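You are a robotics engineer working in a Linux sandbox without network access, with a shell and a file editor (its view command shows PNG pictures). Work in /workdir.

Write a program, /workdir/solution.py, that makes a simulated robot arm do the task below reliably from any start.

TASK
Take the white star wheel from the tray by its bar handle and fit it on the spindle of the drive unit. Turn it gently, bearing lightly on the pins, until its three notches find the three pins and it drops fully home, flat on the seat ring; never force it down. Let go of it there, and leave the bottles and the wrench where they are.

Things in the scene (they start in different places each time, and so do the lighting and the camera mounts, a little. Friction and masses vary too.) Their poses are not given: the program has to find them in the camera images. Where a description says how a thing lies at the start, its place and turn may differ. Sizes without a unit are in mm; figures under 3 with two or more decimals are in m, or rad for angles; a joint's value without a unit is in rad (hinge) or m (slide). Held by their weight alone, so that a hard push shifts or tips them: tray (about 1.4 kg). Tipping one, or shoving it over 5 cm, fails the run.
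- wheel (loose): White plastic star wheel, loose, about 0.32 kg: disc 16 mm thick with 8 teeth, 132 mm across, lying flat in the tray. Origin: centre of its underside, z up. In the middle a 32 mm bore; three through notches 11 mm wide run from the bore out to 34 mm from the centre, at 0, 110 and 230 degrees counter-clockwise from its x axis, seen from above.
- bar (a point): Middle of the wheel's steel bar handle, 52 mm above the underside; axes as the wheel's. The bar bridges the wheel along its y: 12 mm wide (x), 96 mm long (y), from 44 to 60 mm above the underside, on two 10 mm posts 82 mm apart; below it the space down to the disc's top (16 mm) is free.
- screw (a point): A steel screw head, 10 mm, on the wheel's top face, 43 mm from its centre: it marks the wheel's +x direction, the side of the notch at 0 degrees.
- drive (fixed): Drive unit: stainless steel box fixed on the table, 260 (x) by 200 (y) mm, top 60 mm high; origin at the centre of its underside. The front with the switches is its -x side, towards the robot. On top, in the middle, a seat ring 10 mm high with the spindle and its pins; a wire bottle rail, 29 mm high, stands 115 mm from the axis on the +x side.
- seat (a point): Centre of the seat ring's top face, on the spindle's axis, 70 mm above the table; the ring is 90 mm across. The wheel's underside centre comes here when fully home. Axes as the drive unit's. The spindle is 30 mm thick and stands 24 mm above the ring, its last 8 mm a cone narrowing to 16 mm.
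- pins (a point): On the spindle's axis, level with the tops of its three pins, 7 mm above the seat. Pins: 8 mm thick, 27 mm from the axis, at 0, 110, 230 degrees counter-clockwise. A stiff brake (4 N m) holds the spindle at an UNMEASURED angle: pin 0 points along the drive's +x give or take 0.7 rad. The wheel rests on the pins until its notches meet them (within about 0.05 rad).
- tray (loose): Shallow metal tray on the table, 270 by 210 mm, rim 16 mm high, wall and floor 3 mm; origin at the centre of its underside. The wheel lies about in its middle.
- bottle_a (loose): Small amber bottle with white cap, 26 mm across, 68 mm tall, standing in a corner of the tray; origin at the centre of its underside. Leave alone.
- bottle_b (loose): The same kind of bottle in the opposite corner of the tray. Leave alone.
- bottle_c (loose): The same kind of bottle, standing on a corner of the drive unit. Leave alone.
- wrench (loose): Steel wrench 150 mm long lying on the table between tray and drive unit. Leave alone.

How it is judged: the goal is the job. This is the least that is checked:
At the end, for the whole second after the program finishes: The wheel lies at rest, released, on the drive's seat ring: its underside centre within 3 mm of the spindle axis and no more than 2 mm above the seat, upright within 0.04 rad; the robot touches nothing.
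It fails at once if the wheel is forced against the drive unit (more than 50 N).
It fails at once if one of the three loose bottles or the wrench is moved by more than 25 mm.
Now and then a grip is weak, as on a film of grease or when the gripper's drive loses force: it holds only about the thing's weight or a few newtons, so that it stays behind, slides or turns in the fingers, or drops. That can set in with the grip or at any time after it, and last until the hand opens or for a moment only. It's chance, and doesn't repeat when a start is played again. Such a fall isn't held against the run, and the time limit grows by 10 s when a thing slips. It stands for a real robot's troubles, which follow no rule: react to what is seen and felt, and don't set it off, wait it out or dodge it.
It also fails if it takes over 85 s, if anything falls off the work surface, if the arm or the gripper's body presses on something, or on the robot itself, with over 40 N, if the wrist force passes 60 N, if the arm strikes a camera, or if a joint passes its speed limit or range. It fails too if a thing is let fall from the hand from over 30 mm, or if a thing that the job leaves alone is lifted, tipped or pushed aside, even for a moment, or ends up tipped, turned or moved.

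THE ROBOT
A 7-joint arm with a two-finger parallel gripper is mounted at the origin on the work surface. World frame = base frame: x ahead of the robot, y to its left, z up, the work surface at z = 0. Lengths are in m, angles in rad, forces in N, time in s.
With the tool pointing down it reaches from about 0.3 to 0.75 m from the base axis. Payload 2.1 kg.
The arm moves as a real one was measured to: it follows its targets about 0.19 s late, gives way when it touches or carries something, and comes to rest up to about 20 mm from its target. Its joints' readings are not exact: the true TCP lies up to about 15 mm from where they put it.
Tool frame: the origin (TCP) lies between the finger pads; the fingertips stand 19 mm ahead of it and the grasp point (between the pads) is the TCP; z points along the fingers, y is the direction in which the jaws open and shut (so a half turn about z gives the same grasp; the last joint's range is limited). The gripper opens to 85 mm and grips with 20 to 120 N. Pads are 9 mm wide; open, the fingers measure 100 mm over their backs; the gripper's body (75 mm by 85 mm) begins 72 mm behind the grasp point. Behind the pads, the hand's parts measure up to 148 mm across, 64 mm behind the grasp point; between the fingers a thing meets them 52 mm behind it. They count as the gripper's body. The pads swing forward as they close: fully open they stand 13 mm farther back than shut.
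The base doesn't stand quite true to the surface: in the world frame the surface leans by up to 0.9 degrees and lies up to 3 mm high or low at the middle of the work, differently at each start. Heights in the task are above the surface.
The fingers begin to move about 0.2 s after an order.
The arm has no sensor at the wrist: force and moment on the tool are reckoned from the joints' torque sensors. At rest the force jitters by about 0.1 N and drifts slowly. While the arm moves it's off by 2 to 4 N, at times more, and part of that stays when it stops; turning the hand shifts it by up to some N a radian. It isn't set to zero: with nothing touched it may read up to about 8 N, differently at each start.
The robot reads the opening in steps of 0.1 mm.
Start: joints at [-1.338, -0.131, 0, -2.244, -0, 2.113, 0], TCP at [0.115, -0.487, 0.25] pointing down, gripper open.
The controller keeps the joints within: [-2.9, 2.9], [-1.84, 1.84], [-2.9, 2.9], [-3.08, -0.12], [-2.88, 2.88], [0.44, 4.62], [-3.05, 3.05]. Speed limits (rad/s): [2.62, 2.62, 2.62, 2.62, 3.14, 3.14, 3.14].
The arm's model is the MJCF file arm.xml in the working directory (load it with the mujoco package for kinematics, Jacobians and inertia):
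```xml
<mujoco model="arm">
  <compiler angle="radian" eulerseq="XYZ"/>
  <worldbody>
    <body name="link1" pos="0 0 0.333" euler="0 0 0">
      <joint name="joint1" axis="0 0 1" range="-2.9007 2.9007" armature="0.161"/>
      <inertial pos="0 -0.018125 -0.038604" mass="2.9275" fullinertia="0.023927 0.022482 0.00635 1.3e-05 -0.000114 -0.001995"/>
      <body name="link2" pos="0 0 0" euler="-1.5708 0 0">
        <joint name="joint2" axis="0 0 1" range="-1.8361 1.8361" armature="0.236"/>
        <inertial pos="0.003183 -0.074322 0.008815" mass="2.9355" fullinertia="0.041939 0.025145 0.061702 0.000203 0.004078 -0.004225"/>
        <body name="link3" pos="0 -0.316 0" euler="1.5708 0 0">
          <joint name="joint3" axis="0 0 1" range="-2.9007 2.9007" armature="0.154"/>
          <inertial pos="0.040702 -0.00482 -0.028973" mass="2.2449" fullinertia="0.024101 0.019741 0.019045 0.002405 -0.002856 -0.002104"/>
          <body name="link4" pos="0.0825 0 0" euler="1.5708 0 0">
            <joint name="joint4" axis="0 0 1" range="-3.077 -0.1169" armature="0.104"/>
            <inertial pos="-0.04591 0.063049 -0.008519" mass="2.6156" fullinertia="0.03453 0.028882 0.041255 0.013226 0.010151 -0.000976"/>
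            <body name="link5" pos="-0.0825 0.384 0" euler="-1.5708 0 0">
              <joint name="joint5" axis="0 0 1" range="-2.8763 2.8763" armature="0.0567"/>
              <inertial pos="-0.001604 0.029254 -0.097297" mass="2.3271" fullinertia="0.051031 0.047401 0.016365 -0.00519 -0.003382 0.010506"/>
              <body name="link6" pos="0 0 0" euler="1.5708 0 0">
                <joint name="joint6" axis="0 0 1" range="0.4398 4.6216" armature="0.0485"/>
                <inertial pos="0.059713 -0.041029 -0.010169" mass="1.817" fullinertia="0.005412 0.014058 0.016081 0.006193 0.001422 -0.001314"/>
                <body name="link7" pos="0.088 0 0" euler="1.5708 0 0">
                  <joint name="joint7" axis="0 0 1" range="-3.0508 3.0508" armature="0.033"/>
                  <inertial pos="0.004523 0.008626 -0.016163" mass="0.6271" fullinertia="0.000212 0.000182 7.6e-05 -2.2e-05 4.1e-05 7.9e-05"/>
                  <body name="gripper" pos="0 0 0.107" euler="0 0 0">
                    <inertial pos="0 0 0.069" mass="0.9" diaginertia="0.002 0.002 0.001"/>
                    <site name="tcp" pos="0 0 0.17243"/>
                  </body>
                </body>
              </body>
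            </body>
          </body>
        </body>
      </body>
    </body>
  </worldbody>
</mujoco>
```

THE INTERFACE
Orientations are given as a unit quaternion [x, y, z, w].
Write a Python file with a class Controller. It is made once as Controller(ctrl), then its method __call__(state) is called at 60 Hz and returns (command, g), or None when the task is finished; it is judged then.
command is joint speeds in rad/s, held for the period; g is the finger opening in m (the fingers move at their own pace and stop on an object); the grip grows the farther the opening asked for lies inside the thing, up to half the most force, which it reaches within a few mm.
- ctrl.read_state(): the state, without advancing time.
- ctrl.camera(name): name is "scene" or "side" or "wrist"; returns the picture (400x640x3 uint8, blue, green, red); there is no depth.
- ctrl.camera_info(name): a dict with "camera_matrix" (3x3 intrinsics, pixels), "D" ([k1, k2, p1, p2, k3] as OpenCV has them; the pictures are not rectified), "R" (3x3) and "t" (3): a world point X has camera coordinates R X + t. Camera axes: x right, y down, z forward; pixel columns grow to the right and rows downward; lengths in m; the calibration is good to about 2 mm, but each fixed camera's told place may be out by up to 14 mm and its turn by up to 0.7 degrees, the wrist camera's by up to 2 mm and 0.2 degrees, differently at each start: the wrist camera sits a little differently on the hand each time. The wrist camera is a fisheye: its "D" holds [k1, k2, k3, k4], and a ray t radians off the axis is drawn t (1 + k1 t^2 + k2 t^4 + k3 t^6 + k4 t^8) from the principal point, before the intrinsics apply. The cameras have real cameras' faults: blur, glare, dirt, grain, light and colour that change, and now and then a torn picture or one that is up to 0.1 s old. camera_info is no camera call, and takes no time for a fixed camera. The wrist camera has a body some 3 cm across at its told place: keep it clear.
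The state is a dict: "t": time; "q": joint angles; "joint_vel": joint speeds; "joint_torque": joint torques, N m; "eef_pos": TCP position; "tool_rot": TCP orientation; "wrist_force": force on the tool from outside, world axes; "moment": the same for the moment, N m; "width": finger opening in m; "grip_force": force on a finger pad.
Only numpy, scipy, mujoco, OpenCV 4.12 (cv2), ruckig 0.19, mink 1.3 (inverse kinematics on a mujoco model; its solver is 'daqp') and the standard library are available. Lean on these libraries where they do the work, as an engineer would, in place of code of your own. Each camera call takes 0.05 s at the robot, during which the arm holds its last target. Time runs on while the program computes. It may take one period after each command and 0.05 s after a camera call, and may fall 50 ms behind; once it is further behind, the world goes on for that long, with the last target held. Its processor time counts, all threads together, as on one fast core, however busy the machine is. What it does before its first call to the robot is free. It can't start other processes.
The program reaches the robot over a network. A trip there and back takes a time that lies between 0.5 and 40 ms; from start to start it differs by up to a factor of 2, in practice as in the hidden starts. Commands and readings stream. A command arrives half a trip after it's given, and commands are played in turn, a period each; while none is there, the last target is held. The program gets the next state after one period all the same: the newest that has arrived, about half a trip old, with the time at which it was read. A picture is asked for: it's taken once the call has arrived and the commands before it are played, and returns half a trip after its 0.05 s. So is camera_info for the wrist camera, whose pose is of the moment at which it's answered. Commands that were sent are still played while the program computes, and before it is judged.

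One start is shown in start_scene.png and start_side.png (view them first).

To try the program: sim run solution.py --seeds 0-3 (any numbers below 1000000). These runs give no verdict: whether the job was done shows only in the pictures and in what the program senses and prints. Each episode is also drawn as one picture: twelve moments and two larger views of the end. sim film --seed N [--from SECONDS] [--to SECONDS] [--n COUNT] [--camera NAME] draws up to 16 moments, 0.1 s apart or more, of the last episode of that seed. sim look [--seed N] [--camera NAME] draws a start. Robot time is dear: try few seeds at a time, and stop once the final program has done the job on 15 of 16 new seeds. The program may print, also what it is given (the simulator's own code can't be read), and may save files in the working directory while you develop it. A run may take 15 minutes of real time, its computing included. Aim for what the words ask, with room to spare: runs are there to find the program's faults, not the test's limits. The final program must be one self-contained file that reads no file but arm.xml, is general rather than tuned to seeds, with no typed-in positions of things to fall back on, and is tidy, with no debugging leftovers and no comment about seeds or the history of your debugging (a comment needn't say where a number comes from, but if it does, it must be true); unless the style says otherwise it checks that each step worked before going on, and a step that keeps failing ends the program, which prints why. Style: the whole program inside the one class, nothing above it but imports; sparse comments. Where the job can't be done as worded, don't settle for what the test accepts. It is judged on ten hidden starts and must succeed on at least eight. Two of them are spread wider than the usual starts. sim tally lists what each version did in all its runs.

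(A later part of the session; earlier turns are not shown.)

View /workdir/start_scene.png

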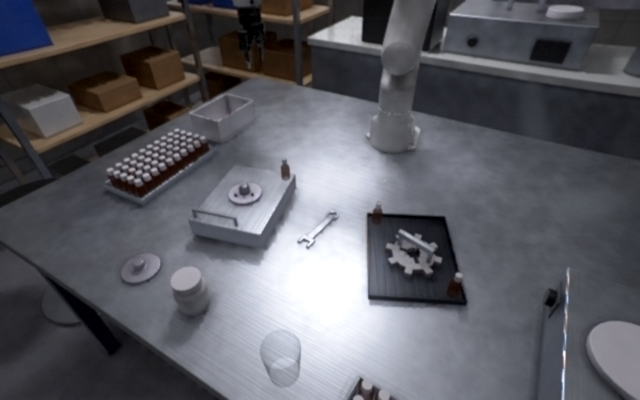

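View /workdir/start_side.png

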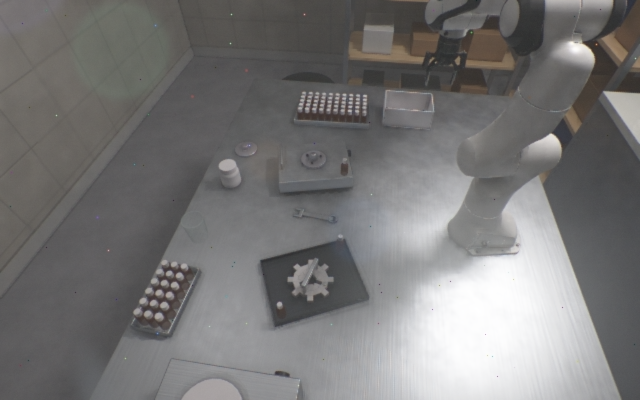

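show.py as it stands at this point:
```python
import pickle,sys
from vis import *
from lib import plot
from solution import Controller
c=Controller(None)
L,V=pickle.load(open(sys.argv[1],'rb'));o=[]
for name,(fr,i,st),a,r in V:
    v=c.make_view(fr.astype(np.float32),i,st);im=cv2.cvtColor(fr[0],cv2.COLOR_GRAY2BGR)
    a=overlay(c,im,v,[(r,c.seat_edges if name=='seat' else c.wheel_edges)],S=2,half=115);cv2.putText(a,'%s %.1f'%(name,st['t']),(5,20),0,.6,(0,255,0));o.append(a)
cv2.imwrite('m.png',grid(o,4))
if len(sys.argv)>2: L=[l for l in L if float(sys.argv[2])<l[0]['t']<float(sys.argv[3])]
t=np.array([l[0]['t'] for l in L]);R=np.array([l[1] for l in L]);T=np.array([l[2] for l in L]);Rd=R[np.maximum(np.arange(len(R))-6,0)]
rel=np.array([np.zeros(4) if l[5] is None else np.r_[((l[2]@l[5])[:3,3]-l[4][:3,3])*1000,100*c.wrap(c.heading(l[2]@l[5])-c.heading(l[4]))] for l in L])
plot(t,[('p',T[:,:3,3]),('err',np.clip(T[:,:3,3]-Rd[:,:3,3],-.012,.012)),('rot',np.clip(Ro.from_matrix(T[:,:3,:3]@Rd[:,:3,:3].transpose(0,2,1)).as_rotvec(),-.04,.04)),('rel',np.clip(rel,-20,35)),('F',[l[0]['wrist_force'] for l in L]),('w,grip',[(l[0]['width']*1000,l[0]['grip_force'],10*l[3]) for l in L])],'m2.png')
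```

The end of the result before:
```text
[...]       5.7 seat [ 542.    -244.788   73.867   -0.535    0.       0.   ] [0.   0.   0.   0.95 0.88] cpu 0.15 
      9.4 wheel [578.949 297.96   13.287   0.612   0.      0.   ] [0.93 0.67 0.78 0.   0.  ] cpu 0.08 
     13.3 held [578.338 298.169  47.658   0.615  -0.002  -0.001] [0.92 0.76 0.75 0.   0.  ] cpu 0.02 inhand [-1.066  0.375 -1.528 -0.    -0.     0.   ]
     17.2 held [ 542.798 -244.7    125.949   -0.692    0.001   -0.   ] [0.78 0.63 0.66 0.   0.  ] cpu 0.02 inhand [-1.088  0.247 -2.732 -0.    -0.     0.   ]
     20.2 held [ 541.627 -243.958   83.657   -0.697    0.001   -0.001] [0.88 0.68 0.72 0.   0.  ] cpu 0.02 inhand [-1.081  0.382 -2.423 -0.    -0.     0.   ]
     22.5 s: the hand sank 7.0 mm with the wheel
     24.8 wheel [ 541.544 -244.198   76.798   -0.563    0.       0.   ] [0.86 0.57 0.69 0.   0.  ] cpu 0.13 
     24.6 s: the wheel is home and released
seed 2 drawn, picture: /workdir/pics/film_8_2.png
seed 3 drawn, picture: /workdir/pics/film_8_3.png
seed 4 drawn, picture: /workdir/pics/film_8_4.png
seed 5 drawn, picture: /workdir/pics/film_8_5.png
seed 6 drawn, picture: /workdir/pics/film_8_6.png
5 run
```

```bash
cd /workdir; python show.py data/r2173451.pkl 16 60
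```

View /workdir/m.png

View /workdir/m2.png

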